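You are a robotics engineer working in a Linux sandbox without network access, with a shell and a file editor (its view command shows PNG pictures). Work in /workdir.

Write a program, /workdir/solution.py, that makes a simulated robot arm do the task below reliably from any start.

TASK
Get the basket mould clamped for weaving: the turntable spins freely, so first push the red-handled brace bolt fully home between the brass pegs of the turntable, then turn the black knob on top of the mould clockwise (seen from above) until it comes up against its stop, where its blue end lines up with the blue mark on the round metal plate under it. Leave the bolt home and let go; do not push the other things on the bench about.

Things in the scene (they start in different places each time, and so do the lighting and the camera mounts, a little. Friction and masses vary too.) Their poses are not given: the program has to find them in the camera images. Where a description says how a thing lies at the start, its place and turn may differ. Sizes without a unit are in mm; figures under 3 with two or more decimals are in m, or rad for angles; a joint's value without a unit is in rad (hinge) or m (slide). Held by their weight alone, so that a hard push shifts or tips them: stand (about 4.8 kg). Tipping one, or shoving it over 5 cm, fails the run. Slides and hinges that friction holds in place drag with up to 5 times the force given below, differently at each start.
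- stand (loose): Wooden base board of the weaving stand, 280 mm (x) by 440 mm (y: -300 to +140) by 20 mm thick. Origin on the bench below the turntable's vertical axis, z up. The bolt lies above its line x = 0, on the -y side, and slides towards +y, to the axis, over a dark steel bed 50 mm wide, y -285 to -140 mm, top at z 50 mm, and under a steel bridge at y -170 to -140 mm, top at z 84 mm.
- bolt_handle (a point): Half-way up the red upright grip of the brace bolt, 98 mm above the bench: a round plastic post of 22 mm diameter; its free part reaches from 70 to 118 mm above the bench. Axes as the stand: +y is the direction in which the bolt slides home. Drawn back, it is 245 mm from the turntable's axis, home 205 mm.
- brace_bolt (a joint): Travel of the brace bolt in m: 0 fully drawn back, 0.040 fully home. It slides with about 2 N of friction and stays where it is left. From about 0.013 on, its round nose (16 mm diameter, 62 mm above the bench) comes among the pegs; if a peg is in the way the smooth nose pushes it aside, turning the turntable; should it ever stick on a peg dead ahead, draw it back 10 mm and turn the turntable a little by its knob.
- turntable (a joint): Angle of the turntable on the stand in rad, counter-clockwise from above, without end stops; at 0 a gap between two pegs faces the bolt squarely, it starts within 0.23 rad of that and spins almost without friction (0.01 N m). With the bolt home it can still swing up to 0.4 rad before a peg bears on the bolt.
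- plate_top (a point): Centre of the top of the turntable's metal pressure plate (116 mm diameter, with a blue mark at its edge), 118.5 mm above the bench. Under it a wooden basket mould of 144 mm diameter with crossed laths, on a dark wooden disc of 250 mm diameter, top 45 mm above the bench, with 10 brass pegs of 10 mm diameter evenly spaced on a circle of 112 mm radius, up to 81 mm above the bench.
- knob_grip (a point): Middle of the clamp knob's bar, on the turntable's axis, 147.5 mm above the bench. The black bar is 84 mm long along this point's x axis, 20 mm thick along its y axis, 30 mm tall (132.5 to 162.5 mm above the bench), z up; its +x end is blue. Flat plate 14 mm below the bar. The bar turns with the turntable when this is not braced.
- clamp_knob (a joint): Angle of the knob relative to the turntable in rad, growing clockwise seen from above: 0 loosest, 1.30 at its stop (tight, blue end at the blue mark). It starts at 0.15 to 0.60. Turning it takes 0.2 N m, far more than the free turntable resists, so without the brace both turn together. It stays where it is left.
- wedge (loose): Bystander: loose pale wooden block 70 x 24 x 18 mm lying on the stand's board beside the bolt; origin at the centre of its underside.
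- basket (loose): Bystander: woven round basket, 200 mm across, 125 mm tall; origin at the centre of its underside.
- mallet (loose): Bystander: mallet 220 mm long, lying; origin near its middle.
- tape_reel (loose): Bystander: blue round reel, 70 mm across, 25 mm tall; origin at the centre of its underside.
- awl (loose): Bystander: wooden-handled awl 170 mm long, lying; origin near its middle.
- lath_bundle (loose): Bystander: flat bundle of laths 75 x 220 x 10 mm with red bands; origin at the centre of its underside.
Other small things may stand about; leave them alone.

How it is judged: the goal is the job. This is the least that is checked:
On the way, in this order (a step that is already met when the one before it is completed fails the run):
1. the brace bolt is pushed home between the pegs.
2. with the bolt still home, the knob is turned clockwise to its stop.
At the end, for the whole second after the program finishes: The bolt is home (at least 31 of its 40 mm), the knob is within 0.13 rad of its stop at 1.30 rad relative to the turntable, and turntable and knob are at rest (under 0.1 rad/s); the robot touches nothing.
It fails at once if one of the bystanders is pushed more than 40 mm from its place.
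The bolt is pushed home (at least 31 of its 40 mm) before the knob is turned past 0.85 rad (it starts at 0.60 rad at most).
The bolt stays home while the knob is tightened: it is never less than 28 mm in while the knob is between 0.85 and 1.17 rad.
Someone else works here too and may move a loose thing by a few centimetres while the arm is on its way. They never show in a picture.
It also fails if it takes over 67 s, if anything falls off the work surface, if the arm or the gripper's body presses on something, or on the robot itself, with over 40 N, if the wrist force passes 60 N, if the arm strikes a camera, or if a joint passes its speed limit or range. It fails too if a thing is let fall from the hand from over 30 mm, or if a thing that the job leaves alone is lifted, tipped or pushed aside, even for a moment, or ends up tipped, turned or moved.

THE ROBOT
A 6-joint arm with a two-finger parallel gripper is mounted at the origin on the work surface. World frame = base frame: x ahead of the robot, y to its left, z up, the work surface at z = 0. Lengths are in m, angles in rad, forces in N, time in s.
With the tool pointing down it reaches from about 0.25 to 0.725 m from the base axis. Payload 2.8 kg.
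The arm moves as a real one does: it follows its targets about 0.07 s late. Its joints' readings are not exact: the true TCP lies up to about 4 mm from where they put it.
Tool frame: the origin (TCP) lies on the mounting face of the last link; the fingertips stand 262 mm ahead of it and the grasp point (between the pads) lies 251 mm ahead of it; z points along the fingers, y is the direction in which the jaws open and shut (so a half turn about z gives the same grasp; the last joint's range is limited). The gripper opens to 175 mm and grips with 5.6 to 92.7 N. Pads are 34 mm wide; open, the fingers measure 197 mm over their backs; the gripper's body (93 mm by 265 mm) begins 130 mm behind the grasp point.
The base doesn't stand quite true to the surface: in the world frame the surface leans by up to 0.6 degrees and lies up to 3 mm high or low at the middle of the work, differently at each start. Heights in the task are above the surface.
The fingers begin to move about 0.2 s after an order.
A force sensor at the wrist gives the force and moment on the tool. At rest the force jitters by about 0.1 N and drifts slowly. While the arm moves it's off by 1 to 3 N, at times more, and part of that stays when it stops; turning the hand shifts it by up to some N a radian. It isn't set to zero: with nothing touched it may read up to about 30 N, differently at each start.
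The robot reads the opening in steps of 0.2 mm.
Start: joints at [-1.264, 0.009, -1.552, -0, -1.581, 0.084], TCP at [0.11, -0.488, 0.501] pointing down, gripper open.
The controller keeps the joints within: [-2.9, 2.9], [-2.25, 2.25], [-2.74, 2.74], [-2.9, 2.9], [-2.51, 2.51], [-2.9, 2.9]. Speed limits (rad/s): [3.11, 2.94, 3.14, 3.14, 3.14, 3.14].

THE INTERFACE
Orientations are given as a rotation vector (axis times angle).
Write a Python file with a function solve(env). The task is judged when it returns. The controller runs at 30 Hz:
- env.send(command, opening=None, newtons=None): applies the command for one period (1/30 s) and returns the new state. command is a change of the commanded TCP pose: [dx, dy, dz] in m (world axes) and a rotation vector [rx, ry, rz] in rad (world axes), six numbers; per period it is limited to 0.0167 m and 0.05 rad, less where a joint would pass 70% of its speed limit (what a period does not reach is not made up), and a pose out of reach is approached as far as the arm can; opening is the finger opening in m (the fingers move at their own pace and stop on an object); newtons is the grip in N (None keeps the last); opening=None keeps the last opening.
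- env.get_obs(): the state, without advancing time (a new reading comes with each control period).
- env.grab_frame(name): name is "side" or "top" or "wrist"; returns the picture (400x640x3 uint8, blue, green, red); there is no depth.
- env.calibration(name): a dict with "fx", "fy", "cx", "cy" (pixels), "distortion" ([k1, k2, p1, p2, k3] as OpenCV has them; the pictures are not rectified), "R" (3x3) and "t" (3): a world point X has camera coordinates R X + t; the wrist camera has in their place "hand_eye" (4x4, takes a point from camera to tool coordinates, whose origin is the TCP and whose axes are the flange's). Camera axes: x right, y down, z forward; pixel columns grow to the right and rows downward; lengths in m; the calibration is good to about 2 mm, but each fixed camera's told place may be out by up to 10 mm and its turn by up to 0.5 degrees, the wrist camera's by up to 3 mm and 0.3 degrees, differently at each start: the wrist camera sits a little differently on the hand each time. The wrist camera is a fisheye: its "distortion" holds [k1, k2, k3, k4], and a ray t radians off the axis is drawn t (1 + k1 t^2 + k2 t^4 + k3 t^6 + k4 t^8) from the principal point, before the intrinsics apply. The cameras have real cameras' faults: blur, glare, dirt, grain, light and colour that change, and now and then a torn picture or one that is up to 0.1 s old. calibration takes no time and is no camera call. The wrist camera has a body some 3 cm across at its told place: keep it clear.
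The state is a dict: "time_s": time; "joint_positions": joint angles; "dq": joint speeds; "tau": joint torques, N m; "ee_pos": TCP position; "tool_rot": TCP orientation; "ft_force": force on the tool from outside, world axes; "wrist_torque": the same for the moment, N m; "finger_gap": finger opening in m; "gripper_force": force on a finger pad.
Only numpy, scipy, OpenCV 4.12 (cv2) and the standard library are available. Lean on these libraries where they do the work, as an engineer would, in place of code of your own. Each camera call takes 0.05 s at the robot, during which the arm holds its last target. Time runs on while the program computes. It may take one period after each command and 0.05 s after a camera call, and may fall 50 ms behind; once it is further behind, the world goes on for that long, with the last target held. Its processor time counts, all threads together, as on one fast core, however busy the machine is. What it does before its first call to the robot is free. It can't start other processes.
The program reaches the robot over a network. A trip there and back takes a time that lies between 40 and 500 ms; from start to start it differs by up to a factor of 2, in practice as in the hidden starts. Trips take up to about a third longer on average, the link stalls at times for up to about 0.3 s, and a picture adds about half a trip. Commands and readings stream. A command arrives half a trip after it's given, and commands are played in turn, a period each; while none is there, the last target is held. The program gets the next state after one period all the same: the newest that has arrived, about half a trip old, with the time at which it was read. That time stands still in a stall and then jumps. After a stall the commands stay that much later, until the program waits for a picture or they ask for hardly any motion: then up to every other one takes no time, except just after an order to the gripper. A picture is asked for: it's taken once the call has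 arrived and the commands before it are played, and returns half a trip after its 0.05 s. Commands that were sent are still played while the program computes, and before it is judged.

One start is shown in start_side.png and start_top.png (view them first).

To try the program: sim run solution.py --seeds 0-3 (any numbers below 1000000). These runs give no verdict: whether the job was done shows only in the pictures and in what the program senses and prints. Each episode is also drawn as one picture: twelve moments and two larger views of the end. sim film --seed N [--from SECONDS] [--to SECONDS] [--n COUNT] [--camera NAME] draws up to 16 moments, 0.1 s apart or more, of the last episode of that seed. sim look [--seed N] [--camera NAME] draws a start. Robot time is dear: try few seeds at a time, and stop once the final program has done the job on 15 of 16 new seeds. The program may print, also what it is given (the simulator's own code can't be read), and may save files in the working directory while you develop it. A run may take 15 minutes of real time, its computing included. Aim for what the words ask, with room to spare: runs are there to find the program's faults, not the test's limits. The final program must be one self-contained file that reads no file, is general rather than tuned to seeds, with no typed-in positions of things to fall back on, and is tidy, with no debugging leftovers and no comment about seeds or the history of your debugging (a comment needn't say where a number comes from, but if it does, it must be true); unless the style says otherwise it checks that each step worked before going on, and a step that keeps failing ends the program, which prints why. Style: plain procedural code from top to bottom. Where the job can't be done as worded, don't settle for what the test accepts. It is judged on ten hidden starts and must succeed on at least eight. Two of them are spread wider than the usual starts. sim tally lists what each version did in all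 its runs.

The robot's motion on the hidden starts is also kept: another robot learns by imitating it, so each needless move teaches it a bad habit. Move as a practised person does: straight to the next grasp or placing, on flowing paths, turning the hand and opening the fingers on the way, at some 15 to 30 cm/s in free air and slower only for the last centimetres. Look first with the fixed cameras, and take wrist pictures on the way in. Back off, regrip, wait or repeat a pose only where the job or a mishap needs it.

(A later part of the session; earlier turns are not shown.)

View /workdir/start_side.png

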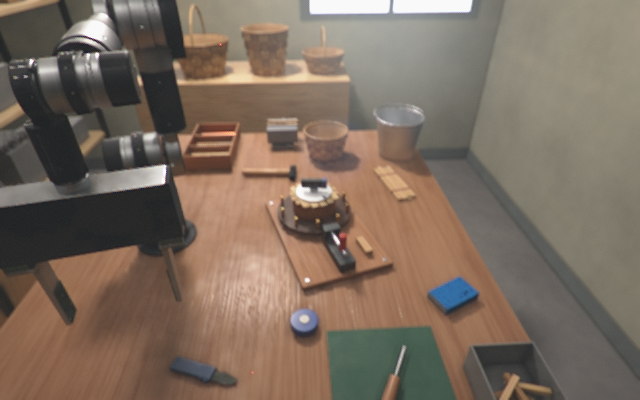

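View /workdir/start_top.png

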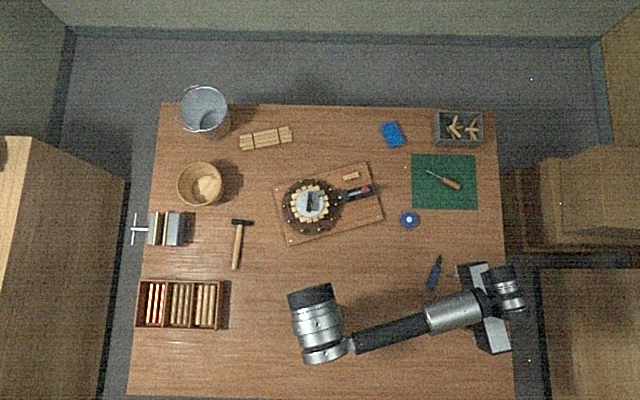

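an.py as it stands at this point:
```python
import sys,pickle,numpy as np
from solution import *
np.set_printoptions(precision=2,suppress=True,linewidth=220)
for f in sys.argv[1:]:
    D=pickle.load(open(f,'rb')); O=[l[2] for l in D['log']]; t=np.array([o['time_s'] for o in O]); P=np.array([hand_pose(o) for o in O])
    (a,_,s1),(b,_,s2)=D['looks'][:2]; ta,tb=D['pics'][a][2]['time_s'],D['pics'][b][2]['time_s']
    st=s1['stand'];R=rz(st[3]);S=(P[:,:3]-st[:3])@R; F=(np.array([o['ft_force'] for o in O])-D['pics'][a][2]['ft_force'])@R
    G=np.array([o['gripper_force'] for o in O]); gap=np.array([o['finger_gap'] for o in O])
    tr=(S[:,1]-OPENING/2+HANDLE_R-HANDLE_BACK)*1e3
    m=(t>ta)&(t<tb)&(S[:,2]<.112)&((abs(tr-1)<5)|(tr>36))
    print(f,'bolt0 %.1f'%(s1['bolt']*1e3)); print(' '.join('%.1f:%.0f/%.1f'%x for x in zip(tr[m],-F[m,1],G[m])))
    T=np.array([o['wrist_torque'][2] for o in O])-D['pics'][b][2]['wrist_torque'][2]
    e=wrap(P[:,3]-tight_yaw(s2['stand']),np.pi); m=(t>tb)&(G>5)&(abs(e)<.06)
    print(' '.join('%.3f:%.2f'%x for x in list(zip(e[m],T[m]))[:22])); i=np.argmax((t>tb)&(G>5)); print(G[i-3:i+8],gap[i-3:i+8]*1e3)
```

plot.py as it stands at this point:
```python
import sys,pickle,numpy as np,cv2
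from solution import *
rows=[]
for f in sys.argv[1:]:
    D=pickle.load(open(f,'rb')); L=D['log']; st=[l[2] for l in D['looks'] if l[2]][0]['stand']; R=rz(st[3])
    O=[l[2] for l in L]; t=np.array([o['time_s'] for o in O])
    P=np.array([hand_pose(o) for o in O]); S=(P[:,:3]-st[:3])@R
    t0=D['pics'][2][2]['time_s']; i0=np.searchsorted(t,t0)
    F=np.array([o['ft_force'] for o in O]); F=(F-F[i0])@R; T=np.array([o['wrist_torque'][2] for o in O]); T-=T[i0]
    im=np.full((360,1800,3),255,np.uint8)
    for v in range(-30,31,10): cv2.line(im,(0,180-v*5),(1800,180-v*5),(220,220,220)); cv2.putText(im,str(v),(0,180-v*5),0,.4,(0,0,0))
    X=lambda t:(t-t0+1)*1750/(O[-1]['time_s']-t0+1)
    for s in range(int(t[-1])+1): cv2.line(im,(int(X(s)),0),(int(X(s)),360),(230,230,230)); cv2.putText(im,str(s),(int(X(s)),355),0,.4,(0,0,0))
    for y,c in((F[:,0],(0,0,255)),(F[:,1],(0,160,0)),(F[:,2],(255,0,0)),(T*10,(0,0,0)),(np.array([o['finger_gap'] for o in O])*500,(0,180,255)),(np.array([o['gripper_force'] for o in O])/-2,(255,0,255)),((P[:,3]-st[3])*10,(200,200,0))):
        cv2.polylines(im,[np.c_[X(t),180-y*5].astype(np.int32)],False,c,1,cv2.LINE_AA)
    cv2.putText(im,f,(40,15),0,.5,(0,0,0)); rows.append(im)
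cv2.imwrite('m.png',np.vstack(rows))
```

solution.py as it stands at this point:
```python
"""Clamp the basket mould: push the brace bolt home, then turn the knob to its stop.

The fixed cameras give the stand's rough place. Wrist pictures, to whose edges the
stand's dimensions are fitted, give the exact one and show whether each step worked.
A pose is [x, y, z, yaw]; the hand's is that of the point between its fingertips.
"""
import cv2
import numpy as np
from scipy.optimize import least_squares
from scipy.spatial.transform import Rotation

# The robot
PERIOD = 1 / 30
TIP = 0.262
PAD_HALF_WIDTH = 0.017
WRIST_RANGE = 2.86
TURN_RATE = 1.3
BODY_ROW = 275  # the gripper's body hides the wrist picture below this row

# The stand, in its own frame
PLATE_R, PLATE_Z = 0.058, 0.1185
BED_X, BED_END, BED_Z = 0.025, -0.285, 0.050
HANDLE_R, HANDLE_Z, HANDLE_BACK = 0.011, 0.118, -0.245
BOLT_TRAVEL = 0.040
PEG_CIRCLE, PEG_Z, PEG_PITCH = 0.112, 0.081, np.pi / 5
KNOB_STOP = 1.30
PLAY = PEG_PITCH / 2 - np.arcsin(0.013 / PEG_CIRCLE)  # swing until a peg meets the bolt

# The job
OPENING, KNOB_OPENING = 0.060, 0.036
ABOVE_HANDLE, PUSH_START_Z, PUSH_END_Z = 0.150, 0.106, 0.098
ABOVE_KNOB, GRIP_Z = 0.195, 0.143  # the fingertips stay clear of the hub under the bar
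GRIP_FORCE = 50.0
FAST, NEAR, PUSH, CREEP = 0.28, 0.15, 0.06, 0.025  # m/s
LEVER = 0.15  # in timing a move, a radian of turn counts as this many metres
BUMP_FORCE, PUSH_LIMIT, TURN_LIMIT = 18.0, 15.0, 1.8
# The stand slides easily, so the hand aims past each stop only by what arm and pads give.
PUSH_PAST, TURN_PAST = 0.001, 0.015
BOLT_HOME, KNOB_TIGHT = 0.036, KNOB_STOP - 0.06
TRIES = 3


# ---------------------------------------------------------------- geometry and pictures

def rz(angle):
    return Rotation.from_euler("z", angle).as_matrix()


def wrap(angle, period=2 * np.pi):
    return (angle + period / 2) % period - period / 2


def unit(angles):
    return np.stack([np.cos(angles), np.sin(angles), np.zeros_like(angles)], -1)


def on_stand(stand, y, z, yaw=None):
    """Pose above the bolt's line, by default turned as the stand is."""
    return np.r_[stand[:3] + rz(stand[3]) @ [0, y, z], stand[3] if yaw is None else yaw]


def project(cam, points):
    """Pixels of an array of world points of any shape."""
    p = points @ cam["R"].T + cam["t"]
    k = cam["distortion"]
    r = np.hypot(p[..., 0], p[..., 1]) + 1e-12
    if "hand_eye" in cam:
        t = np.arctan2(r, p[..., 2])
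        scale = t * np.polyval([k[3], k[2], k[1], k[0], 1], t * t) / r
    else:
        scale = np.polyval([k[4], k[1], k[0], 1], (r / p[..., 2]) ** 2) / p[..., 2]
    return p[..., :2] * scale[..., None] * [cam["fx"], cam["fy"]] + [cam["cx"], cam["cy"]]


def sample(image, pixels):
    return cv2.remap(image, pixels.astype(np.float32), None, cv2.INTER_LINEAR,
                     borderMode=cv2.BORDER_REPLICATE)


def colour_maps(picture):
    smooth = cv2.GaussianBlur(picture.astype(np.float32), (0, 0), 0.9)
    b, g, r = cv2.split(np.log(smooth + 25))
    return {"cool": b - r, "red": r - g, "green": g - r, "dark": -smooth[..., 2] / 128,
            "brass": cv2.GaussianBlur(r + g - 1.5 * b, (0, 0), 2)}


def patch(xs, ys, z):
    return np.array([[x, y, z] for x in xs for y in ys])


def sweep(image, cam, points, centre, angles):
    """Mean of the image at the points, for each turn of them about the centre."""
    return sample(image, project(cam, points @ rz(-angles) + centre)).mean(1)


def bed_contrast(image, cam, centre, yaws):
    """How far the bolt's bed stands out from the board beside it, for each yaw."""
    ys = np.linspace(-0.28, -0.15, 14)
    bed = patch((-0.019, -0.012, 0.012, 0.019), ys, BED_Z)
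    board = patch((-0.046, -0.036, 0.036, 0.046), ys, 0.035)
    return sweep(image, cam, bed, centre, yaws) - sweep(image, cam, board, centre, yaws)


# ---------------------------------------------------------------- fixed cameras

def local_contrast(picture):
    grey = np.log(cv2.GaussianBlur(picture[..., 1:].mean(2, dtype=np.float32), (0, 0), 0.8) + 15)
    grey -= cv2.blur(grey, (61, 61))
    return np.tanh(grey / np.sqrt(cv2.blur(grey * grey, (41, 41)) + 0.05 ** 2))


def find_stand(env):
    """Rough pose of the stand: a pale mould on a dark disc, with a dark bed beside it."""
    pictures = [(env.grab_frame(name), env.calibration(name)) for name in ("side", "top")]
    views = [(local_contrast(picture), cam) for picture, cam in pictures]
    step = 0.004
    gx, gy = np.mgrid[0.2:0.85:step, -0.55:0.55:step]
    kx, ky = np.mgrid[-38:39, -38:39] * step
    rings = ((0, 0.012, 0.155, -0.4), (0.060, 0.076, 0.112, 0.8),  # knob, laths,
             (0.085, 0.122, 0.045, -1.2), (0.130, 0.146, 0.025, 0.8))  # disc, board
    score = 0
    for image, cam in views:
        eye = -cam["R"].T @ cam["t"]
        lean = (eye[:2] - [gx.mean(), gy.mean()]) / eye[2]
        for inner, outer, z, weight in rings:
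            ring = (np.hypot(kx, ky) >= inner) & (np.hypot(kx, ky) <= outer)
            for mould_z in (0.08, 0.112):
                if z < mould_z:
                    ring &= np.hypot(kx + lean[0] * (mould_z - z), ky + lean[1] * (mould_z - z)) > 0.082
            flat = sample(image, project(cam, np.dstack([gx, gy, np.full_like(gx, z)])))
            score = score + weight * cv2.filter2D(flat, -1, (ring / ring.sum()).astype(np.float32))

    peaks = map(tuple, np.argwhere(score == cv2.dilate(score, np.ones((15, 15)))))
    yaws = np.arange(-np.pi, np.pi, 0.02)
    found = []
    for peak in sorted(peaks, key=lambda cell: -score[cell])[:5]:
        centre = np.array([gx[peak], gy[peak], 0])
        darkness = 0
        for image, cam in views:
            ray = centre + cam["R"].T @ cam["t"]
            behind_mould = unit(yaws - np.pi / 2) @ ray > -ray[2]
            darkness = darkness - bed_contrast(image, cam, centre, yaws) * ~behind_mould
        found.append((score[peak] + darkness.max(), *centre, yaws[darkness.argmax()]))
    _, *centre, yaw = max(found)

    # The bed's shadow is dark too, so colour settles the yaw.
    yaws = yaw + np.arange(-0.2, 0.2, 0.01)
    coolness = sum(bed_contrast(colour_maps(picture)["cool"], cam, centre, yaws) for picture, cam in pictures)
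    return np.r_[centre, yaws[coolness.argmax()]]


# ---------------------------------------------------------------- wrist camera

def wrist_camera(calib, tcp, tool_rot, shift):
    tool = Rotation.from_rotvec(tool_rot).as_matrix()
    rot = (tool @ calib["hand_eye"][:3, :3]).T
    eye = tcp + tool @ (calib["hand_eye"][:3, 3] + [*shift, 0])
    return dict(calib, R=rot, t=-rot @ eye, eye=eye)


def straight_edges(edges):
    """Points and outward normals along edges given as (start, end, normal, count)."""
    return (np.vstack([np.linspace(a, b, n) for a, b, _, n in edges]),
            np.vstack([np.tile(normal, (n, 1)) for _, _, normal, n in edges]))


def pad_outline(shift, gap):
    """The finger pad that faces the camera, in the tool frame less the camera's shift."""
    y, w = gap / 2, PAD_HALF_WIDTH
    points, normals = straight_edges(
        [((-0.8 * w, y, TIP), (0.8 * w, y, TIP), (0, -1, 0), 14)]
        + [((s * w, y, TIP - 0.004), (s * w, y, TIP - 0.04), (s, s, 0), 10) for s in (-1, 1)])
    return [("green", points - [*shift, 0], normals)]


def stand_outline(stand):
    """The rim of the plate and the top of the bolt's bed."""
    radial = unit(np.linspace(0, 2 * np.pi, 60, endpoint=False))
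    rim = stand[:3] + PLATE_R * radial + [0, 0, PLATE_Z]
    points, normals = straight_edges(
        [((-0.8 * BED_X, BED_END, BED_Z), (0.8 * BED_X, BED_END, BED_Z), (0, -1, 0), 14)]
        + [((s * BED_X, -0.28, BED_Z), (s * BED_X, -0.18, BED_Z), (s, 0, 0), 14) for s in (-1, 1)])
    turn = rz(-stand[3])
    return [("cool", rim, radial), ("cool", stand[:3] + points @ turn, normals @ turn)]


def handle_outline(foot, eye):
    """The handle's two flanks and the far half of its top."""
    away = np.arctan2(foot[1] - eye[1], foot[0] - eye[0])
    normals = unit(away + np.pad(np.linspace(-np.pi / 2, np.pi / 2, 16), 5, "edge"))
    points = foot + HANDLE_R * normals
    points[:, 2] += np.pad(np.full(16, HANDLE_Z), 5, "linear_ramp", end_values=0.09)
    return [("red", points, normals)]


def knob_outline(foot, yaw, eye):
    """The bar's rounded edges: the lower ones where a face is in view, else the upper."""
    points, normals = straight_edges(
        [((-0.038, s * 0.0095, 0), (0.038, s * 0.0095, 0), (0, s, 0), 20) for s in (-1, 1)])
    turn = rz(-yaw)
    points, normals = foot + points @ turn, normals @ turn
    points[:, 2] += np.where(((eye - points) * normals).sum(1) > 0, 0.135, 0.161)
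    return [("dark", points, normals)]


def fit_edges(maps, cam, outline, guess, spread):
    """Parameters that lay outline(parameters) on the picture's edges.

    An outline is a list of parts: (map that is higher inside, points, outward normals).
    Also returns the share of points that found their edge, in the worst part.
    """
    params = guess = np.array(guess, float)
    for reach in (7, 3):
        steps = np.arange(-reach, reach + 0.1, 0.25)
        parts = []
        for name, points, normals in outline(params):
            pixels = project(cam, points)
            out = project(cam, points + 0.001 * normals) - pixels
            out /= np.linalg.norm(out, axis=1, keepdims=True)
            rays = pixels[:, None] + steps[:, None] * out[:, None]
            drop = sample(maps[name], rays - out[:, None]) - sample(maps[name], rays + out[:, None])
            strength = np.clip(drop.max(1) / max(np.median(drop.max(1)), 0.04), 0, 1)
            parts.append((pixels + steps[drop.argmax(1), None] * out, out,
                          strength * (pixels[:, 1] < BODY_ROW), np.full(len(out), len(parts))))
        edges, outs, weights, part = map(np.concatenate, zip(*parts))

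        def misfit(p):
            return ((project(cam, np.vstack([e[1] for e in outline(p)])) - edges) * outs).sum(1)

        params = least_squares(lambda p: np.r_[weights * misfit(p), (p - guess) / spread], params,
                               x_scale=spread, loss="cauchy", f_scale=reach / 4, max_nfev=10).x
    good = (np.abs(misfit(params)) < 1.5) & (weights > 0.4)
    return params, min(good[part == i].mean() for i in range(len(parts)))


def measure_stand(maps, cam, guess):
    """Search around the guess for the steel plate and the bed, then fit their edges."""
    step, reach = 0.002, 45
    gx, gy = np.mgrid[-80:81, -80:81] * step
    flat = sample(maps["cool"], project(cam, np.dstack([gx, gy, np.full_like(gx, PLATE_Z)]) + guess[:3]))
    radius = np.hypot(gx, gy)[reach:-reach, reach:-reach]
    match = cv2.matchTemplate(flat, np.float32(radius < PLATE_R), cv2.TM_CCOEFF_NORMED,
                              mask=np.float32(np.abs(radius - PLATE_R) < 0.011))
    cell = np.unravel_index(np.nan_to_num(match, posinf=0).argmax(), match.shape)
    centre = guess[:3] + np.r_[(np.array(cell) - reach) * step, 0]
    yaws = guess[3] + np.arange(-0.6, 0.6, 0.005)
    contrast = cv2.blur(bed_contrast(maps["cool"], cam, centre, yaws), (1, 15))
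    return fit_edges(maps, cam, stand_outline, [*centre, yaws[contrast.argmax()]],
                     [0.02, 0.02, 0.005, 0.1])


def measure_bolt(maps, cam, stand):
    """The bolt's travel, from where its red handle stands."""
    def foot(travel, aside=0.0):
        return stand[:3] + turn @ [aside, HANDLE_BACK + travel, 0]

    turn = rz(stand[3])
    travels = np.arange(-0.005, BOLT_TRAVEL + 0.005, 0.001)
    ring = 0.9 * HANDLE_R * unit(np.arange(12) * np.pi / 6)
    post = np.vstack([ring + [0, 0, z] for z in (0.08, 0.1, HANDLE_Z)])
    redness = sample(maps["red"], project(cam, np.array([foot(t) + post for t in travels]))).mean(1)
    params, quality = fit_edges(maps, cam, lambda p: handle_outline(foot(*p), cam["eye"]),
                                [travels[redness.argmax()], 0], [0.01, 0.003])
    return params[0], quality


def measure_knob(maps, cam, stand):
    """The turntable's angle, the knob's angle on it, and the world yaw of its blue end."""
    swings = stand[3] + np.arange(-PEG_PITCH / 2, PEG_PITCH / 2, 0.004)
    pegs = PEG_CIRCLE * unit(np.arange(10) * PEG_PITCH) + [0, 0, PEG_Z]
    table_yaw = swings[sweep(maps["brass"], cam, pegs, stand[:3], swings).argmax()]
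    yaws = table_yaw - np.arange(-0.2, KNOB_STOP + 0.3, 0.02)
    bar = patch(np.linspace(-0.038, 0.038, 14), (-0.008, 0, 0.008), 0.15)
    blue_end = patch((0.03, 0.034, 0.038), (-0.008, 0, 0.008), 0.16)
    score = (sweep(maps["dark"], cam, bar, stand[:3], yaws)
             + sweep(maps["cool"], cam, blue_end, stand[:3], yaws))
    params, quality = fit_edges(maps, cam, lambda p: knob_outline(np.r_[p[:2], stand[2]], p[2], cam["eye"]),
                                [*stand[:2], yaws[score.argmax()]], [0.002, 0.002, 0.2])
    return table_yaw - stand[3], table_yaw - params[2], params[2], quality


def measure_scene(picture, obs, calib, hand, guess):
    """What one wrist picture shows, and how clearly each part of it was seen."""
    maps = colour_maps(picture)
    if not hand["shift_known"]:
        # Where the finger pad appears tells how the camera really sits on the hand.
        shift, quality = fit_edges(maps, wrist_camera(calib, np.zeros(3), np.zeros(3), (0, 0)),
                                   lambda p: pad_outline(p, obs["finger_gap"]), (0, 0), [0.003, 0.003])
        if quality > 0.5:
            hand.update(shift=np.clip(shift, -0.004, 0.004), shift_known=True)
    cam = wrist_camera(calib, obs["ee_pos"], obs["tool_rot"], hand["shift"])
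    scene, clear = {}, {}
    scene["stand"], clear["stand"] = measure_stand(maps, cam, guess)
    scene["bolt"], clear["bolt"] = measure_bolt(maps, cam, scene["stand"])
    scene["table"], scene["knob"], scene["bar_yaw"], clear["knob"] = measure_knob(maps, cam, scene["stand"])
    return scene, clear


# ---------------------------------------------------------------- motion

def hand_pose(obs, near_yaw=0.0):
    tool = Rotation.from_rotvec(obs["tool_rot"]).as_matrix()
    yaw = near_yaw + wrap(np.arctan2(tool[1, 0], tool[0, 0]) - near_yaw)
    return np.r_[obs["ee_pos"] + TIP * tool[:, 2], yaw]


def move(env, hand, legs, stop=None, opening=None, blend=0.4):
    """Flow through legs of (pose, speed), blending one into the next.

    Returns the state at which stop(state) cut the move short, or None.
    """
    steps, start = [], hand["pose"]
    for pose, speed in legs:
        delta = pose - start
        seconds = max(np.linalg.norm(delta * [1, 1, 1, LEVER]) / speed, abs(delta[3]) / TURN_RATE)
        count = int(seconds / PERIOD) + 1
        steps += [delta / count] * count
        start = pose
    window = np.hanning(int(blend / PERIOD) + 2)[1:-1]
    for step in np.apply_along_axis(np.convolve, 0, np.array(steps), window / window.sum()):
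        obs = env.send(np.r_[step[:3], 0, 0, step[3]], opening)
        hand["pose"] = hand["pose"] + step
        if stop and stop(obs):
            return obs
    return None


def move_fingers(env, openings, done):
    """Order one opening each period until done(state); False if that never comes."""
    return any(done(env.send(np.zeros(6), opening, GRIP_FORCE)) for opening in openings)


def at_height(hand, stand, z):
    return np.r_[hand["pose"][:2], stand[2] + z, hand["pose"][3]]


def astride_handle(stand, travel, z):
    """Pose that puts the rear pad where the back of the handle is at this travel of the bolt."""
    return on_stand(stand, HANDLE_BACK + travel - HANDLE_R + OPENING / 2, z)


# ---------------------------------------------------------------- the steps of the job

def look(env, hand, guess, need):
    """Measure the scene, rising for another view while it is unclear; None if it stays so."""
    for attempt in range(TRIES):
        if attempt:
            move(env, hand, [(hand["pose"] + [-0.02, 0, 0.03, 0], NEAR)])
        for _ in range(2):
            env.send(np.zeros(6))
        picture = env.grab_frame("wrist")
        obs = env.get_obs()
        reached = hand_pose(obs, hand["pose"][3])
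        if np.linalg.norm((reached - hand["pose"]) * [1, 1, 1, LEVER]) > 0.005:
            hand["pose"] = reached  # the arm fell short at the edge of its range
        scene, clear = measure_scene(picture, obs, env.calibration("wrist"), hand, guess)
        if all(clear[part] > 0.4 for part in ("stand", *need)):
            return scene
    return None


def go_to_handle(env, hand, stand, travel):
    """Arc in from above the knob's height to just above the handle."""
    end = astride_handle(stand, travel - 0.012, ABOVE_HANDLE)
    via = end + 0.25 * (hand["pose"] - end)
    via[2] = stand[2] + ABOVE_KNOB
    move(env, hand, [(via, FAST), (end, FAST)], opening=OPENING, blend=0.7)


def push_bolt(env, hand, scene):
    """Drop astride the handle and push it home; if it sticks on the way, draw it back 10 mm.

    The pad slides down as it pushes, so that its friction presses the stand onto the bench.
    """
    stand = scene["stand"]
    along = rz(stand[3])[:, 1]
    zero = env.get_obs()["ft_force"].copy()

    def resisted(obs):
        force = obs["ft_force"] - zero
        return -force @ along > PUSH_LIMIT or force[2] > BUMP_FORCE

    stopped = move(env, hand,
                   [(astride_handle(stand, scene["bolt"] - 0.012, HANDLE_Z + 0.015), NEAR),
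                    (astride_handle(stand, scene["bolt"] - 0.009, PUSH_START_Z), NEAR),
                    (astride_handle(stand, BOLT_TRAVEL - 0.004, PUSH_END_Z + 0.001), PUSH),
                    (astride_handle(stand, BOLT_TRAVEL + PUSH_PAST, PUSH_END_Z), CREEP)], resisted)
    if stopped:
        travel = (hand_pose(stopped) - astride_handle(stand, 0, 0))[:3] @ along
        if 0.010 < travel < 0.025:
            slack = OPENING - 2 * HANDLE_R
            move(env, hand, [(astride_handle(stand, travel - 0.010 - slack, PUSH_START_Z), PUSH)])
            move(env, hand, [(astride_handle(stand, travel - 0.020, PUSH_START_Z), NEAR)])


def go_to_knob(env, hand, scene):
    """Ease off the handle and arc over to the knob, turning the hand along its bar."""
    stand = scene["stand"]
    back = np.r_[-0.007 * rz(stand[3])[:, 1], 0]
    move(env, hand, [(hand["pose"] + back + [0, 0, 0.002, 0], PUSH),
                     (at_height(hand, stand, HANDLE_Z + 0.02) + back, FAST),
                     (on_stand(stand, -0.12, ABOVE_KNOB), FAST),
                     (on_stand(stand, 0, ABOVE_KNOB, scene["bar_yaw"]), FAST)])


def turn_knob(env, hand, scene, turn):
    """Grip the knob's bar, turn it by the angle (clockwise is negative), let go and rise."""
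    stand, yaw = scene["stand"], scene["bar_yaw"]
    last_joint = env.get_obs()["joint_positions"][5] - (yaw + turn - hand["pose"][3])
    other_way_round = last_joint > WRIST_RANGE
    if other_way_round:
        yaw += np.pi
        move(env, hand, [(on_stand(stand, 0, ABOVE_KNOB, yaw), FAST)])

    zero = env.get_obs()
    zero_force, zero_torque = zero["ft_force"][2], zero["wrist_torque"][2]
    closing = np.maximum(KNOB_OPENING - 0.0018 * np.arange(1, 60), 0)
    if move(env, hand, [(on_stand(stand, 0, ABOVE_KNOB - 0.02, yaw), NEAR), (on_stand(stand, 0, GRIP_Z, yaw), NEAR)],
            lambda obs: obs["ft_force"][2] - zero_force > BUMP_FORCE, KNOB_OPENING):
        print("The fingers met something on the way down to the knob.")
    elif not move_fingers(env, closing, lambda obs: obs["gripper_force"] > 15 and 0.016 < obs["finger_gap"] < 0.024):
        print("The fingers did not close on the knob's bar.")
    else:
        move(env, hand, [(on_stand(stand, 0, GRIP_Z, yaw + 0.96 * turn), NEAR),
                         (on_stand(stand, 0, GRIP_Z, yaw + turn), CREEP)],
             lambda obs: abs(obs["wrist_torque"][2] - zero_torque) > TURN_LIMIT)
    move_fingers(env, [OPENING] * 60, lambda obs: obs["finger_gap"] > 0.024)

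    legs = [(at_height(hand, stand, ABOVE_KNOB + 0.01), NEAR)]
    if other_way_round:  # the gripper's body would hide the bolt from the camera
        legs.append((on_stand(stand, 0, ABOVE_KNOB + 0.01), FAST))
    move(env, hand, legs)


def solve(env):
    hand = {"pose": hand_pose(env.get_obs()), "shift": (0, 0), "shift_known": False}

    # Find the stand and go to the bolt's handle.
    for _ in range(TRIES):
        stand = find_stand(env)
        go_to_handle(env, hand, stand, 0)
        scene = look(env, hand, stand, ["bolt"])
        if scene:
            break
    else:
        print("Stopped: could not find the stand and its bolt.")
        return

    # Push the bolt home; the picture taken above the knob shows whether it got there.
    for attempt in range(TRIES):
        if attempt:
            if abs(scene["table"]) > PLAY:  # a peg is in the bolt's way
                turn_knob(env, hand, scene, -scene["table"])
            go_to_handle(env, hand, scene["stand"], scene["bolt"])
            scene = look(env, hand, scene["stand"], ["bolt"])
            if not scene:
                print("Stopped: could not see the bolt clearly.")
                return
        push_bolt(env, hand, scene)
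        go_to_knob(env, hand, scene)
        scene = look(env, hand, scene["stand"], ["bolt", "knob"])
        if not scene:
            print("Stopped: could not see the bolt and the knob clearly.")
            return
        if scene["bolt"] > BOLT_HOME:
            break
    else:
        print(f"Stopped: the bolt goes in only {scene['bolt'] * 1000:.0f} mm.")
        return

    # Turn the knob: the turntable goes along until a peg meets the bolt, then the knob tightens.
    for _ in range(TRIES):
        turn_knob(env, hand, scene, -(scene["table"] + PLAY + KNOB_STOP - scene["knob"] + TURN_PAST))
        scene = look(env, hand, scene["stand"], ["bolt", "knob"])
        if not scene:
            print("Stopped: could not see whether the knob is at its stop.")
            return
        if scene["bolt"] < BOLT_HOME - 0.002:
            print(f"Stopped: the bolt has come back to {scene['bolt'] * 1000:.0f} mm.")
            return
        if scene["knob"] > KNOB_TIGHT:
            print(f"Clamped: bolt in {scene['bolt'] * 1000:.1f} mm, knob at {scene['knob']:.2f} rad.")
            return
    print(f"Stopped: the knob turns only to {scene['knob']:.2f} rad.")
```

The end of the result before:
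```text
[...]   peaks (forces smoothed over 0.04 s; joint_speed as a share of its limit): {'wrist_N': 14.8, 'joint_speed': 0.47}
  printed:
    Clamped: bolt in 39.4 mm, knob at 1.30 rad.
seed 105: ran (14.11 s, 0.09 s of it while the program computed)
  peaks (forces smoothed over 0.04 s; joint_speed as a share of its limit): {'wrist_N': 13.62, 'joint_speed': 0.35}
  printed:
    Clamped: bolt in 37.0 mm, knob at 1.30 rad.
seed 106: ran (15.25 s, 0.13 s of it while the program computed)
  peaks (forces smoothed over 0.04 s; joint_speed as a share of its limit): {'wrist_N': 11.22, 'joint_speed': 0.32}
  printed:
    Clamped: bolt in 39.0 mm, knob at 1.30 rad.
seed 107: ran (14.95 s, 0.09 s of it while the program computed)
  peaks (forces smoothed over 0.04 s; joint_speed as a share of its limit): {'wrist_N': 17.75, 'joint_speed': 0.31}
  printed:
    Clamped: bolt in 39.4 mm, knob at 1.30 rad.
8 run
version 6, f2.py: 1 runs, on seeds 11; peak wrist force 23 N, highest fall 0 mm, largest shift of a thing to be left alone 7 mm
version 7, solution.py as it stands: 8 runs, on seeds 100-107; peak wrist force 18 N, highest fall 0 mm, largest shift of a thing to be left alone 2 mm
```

```bash
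cd /workdir; cat solution.py tail.py > dev.py; (sim run dev.py --seeds 100; sim run dev.py --seeds 105) | grep -v drawn | tee out.txt; F=$(grep -o 'd/r.*pkl' out.txt); python3 an.py $F; python3 plot.py $F; python3 - $F <<'E'
import sys,pickle,cv2,numpy as np
r=[np.hstack([p[1][:300,20:620] for p in pickle.load(open(f,'rb'))['pics'][2:5]]) for f in sys.argv[1:]]
cv2.imwrite('m.png',np.vstack([cv2.imread('m.png')]+r))
E
```

View /workdir/m.png

```text
seed 100: ran (15.47 s, 0.21 s of it while the program computed)
  peaks (forces smoothed over 0.04 s; joint_speed as a share of its limit): {'wrist_N': 13.86, 'joint_speed': 0.42}
  printed:
    d/r24719.pkl
    t5.0 sh [ 1.6 -0.9] q [0.79, 0.65, 0.92, 0.82] stand [ 0.516  0.142 -0.005  0.787] d [  4.5  16.1  -5.  -11.5] bolt 5.4 knob 0.405 table -0.066
    t8.8 sh [ 1.6 -0.9] q [0.82, 1.0, 0.85] stand [ 0.517  0.142 -0.006  0.782] d [ 1.  -0.2 -0.6 -5.4] bolt 37.0 knob 0.389 table -0.066
    t13.9 sh [ 1.6 -0.9] q [0.82, 0.96, 0.93] stand [ 0.517  0.143 -0.005  0.786] d [-0.8  1.3  0.6  4.4] bolt 37.1 knob 1.301 table -0.190
    Clamped: bolt in 37.1 mm, knob at 1.30 rad.
1 run
seed 105: ran (14.17 s, 0.19 s of it while the program computed)
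  peaks (forces smoothed over 0.04 s; joint_speed as a share of its limit): {'wrist_N': 13.63, 'joint_speed': 0.34}
  printed:
    d/r297810.pkl
    t4.0 sh [-1.6 -3.5] q [0.62, 0.72, 1.0, 0.68] stand [ 0.546  0.117 -0.001  0.061] d [-10.3  -9.1  -1.   22.1] bolt 5.0 knob 0.234 table -0.054
    t7.5 sh [-1.6 -3.5] q [0.82, 0.96, 0.97] stand [ 0.547  0.116 -0.001  0.059] d [ 1.1 -0.5 -0.1 -1.3] bolt 36.3 knob 0.249 table -0.046
    t12.7 sh [-1.6 -3.5] q [0.83, 1.0, 1.0] stand [ 0.548  0.116 -0.001  0.059] d [ 1.1 -0.5  0.4 -0.1] bolt 36.9 knob 1.298 table -0.190
    Clamped: bolt in 36.9 mm, knob at 1.30 rad.
1 run
d/r24719.pkl bolt0 5.4
-2.0:-1/0.0 -1.4:1/0.0 -1.3:1/0.0 -0.5:1/0.0 0.7:1/0.0 3.8:0/0.0 5.1:8/4.4 5.8:10/4.7 5.8:10/4.7 5.8:10/4.7 36.2:10/4.7 36.5:10/4.7 36.7:10/4.7 36.8:10/4.6 36.8:10/4.6 36.8:10/4.6 36.8:10/4.6 36.8:10/4.6 36.8:9/4.3 36.8:6/2.7 36.8:7/3.2 36.7:3/1.1 36.7:2/1.1 36.7:2/1.0 36.7:0/0.3 36.6:0/0.0
Traceback (most recent call last):
  File "/workdir/an.py", line 13, in <module>
    e=wrap(P[:,3]-tight_yaw(s2['stand']),np.pi); m=(t>tb)&(G>5)&(abs(e)<.06)
                  ^^^^^^^^^
NameError: name 'tight_yaw' is not defined
```

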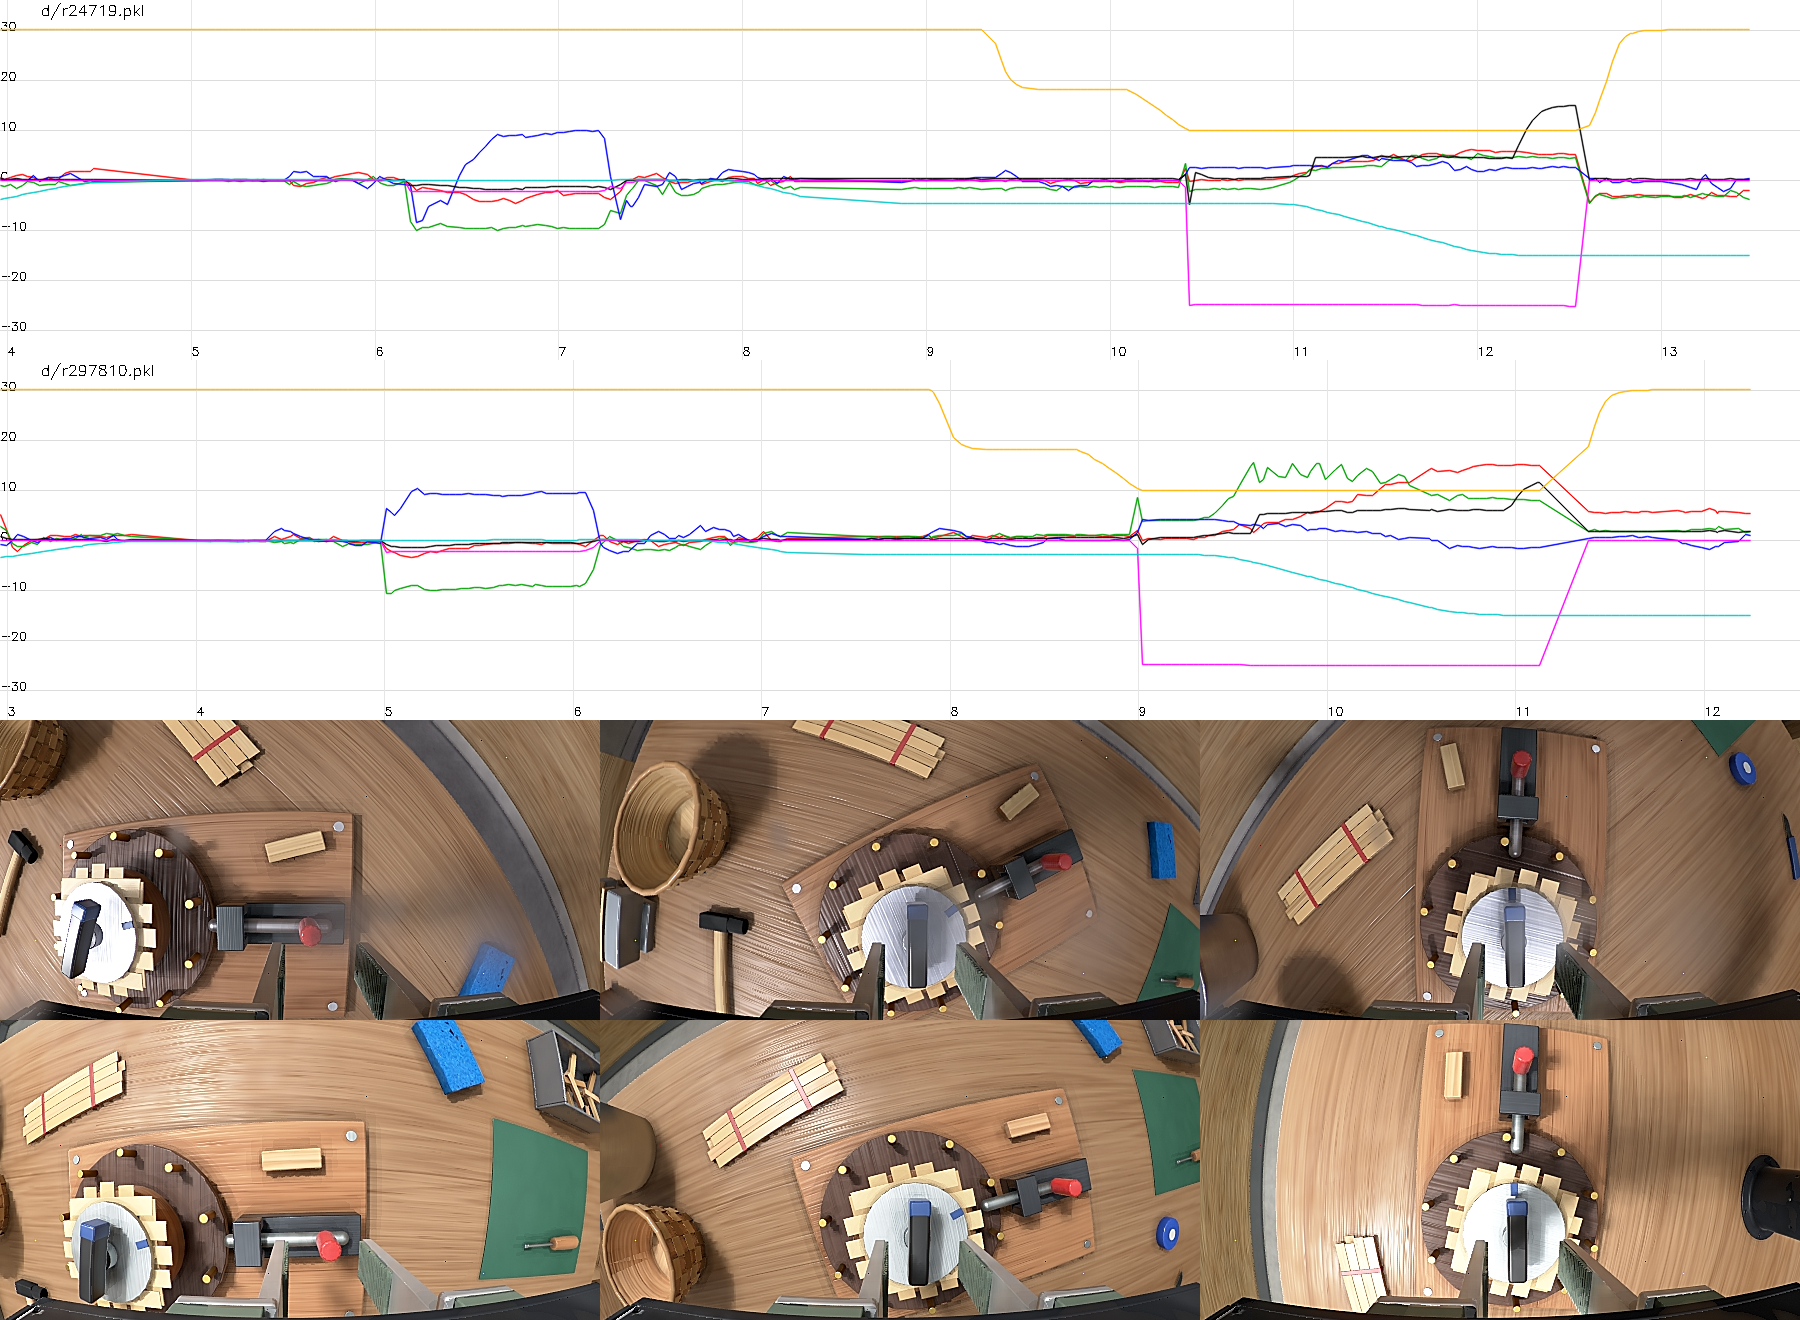

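```bash
cd /workdir; python3 - <<'E'
s=open('solution.py').read()
def rep(a,b):
    global s
    assert s.count(a)==1,a
    s=s.replace(a,b)
rep("FAST, NEAR, PUSH, CREEP = 0.28, 0.15, 0.06, 0.025","FAST, NEAR, PUSH, CREEP, FEEL = 0.28, 0.15, 0.06, 0.025, 0.007")
rep('''# The stand slides easily, so the hand aims past each stop only by what arm and pads give.
PUSH_PAST, TURN_PAST = 0.001, 0.015
''','''PUSH_PAST = 0.008  # the most the hand goes on while feeling for the bolt's stop
TURN_PAST = 0.015  # what the grip gives; more would turn the stand on the bench
''')
rep(s[s.index("def push_bolt"):s.index("def go_to_knob")],'''def push_bolt(env, hand, scene):
    """Drop astride the handle and push until its stop is felt; if it sticks, draw it back 10 mm.

    The pad slides down as it pushes, so that its friction presses the stand onto the bench.
    """
    stand = scene["stand"]
    along = rz(stand[3])[:, 1]
    zero = env.get_obs()["ft_force"].copy()
    sliding = [0.0]

    def travel(obs):
        return (hand_pose(obs) - astride_handle(stand, 0, 0))[:3] @ along

    def resisted(obs):
        if travel(obs) < BOLT_TRAVEL - 0.005:
            sliding.append(obs["gripper_force"])
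        elif obs["gripper_force"] > np.median(sliding[-5:]) + 0.4:
            return True
        force = obs["ft_force"] - zero
        return -force @ along > PUSH_LIMIT or force[2] > BUMP_FORCE

    stopped = move(env, hand,
                   [(astride_handle(stand, scene["bolt"] - 0.012, HANDLE_Z + 0.015), NEAR),
                    (astride_handle(stand, scene["bolt"] - 0.009, PUSH_START_Z), NEAR),
                    (astride_handle(stand, BOLT_TRAVEL - 0.001, PUSH_END_Z + 0.001), PUSH),
                    (astride_handle(stand, BOLT_TRAVEL + PUSH_PAST, PUSH_END_Z), FEEL)], resisted)
    if stopped and 0.010 < travel(stopped) < 0.025:
        slack = OPENING - 2 * HANDLE_R
        move(env, hand, [(astride_handle(stand, travel(stopped) - 0.010 - slack, PUSH_START_Z), PUSH)])
        move(env, hand, [(astride_handle(stand, travel(stopped) - 0.020, PUSH_START_Z), NEAR)])


''')
open('solution.py','w').write(s)
E
cat solution.py tail.py > dev.py; (sim run dev.py --seeds 100-101; sim run dev.py --seeds 105) | grep -v drawn | tee out.txt; python3 plot.py $(grep -o 'd/r.*pkl' out.txt); sim tally | tail -2
```

View /workdir/m.png

```text
seed 100: ran (16.27 s, 0.19 s of it while the program computed)
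  peaks (forces smoothed over 0.04 s; joint_speed as a share of its limit): {'wrist_N': 18.36, 'joint_speed': 0.42}
  printed:
    d/r24719.pkl
    t5.0 sh [ 1.6 -0.9] q [0.79, 0.65, 0.92, 0.82] stand [ 0.516  0.142 -0.005  0.787] d [  4.5  16.1  -5.  -11.5] bolt 5.4 knob 0.405 table -0.066
    t9.5 sh [ 1.6 -0.9] q [0.8, 1.0, 0.78] stand [ 0.516  0.143 -0.005  0.783] d [-0.6  1.  -0.2 -3.5] bolt 39.6 knob 0.380 table -0.070
    t14.8 sh [ 1.6 -0.9] q [0.85, 1.0, 0.95] stand [ 0.516  0.144 -0.005  0.787] d [-0.2  1.1  0.3  3.8] bolt 39.6 knob 1.295 table -0.190
    Clamped: bolt in 39.6 mm, knob at 1.30 rad.
seed 101: ran (13.92 s, 0.29 s of it while the program computed)
  peaks (forces smoothed over 0.04 s; joint_speed as a share of its limit): {'wrist_N': 18.08, 'joint_speed': 0.52}
  printed:
    d/r255804.pkl
    t3.6 sh [ 1.5 -2.3] q [0.85, 0.88, 0.88, 0.88] stand [ 0.47   0.059 -0.004 -0.031] d [-1.8  4.9 -4.2  0.5] bolt 4.9 knob 0.567 table -0.094
    t7.7 sh [ 1.5 -2.3] q [0.83, 0.81, 0.97] stand [ 0.472  0.058 -0.003 -0.035] d [ 2.2 -0.6  1.2 -3.9] bolt 40.7 knob 0.570 table -0.094
    t12.5 sh [ 1.5 -2.3] q [0.83, 0.96, 1.0] stand [ 0.473  0.058 -0.004 -0.029] d [ 0.6 -0.3 -0.6  5.7] bolt 40.1 knob 1.301 table -0.182
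    Clamped: bolt in 40.1 mm, knob at 1.30 rad.
2 run
seed 105: ran (14.88 s, 0.19 s of it while the program computed)
  peaks (forces smoothed over 0.04 s; joint_speed as a share of its limit): {'wrist_N': 18.22, 'joint_speed': 0.34}
  printed:
    d/r297810.pkl
    t4.0 sh [-1.6 -3.5] q [0.62, 0.72, 1.0, 0.68] stand [ 0.546  0.117 -0.001  0.061] d [-10.3  -9.1  -1.   22.1] bolt 5.0 knob 0.234 table -0.054
    t8.1 sh [-1.6 -3.5] q [0.8, 1.0, 1.0] stand [ 0.547  0.116 -0.001  0.057] d [ 1.  -0.6 -0.1 -3.3] bolt 38.7 knob 0.244 table -0.046
    t13.4 sh [-1.6 -3.5] q [0.87, 1.0, 1.0] stand [ 0.548  0.117 -0.001  0.059] d [1.4 0.5 0.3 1.4] bolt 39.5 knob 1.292 table -0.186
    Clamped: bolt in 39.5 mm, knob at 1.29 rad.
1 run
version 9, dev.py: 3 runs, on seeds 100-101,105; peak wrist force 18 N, highest fall 0 mm, largest shift of a thing to be left alone 2 mm
The program as it stands hasn't run.
```

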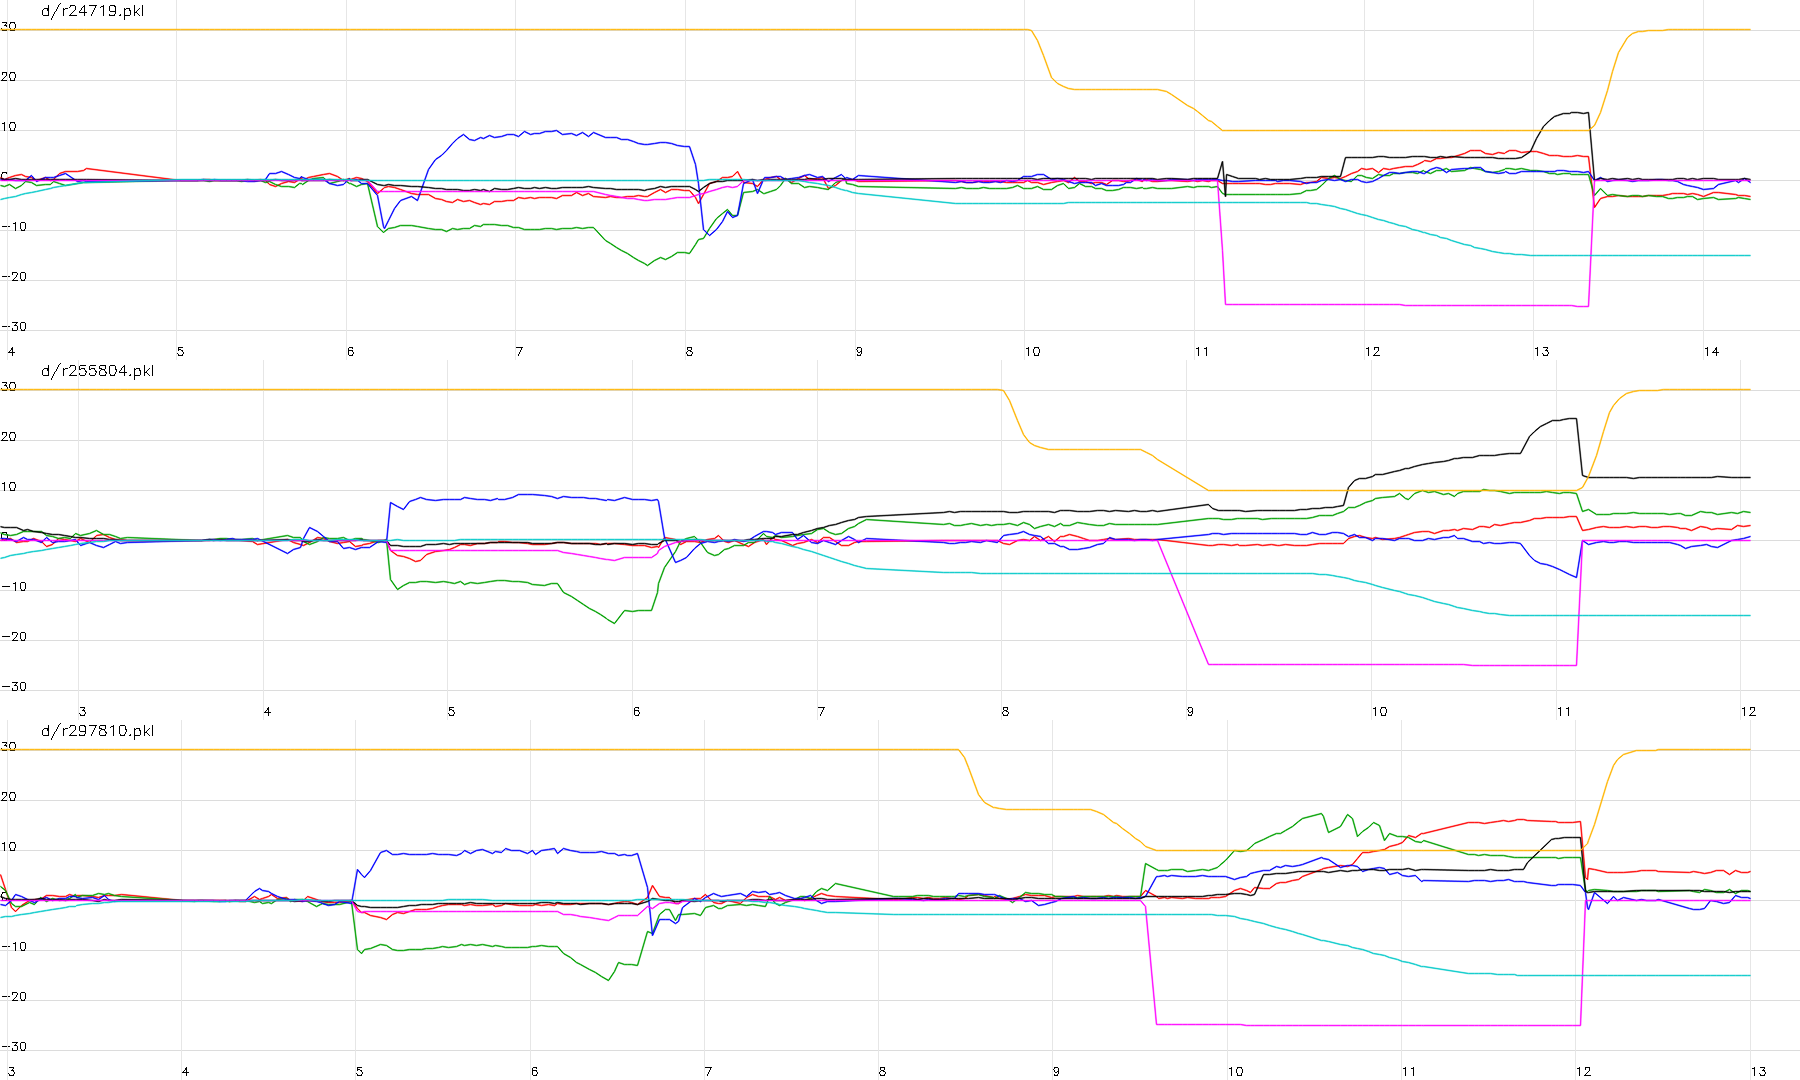

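```bash
cd /workdir; python3 - <<'E'
s=open('solution.py').read()
def rep(a,b):
    global s
    assert s.count(a)==1,a
    s=s.replace(a,b)
rep("np.r_[-0.007 * rz","np.r_[-0.014 * rz")
rep('(hand["pose"] + back + [0, 0, 0.002, 0], PUSH)','(hand["pose"] + back, PUSH)')
rep("BUMP_FORCE, PUSH_LIMIT, TURN_LIMIT = 18.0, 15.0, 1.8","BUMP_FORCE, PUSH_LIMIT, JAM_TORQUE = 18.0, 15.0, 1.5")
rep('''    zero = env.get_obs()
    zero_force, zero_torque = zero["ft_force"][2], zero["wrist_torque"][2]
''','''    torques = []

    def jammed(obs):  # the reading drifts as the hand turns, so only a quick rise counts
        torques.append(obs["wrist_torque"][2])
        return np.ptp(torques[-8:]) > JAM_TORQUE

    zero = env.get_obs()["ft_force"][2]
''')
rep("- zero_force >","- zero >")
rep(''', CREEP)],
             lambda obs: abs(obs["wrist_torque"][2] - zero_torque) > TURN_LIMIT)''',", CREEP)], jammed)")
rep("yaw), NEAR), (on_stand(stand, 0, GRIP_Z, yaw), NEAR)],","yaw), NEAR),\n                        (on_stand(stand, 0, GRIP_Z, yaw), NEAR)],")
rep('move_fingers(env, closing, lambda','move_fingers(env, closing,\n                          lambda')
open('solution.py','w').write(s)
E
sim run solution.py --seeds 200-207 | grep -v -e drawn -e printed; sim tally | tail -1
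```

```text
seed 200: ran (14.33 s, 0.16 s of it while the program computed)
  peaks (forces smoothed over 0.04 s; joint_speed as a share of its limit): {'wrist_N': 15.37, 'joint_speed': 0.38}
    Clamped: bolt in 40.0 mm, knob at 1.30 rad.
seed 201: ran (15.4 s, 0.1 s of it while the program computed)
  peaks (forces smoothed over 0.04 s; joint_speed as a share of its limit): {'wrist_N': 20.03, 'joint_speed': 0.35}
    Clamped: bolt in 39.7 mm, knob at 1.30 rad.
seed 202: ran (13.82 s, 0.21 s of it while the program computed)
  peaks (forces smoothed over 0.04 s; joint_speed as a share of its limit): {'wrist_N': 16.16, 'joint_speed': 0.47}
    Clamped: bolt in 40.1 mm, knob at 1.30 rad.
seed 203: ran (14.8 s, 0.1 s of it while the program computed)
  peaks (forces smoothed over 0.04 s; joint_speed as a share of its limit): {'wrist_N': 12.89, 'joint_speed': 0.51}
    Clamped: bolt in 40.1 mm, knob at 1.30 rad.
seed 204: ran (15.43 s, 0.08 s of it while the program computed)
  peaks (forces smoothed over 0.04 s; joint_speed as a share of its limit): {'wrist_N': 16.77, 'joint_speed': 0.43}
    Clamped: bolt in 38.7 mm, knob at 1.29 rad.
seed 205: ran (14.53 s, 0.09 s of it while the program computed)
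  peaks (forces smoothed over 0.04 s; joint_speed as a share of its limit): {'wrist_N': 23.0, 'joint_speed': 0.32}
    Clamped: bolt in 39.0 mm, knob at 1.30 rad.
seed 206: ran (15.53 s, 0.09 s of it while the program computed)
  peaks (forces smoothed over 0.04 s; joint_speed as a share of its limit): {'wrist_N': 16.34, 'joint_speed': 0.32}
    Clamped: bolt in 39.6 mm, knob at 1.30 rad.
seed 207: ran (14.2 s, 0.12 s of it while the program computed)
  peaks (forces smoothed over 0.04 s; joint_speed as a share of its limit): {'wrist_N': 16.09, 'joint_speed': 0.33}
    Clamped: bolt in 38.9 mm, knob at 1.30 rad.
8 run
version 10, solution.py as it stands: 8 runs, on seeds 200-207; peak wrist force 23 N, highest fall 0 mm, largest shift of a thing to be left alone 2 mm
```

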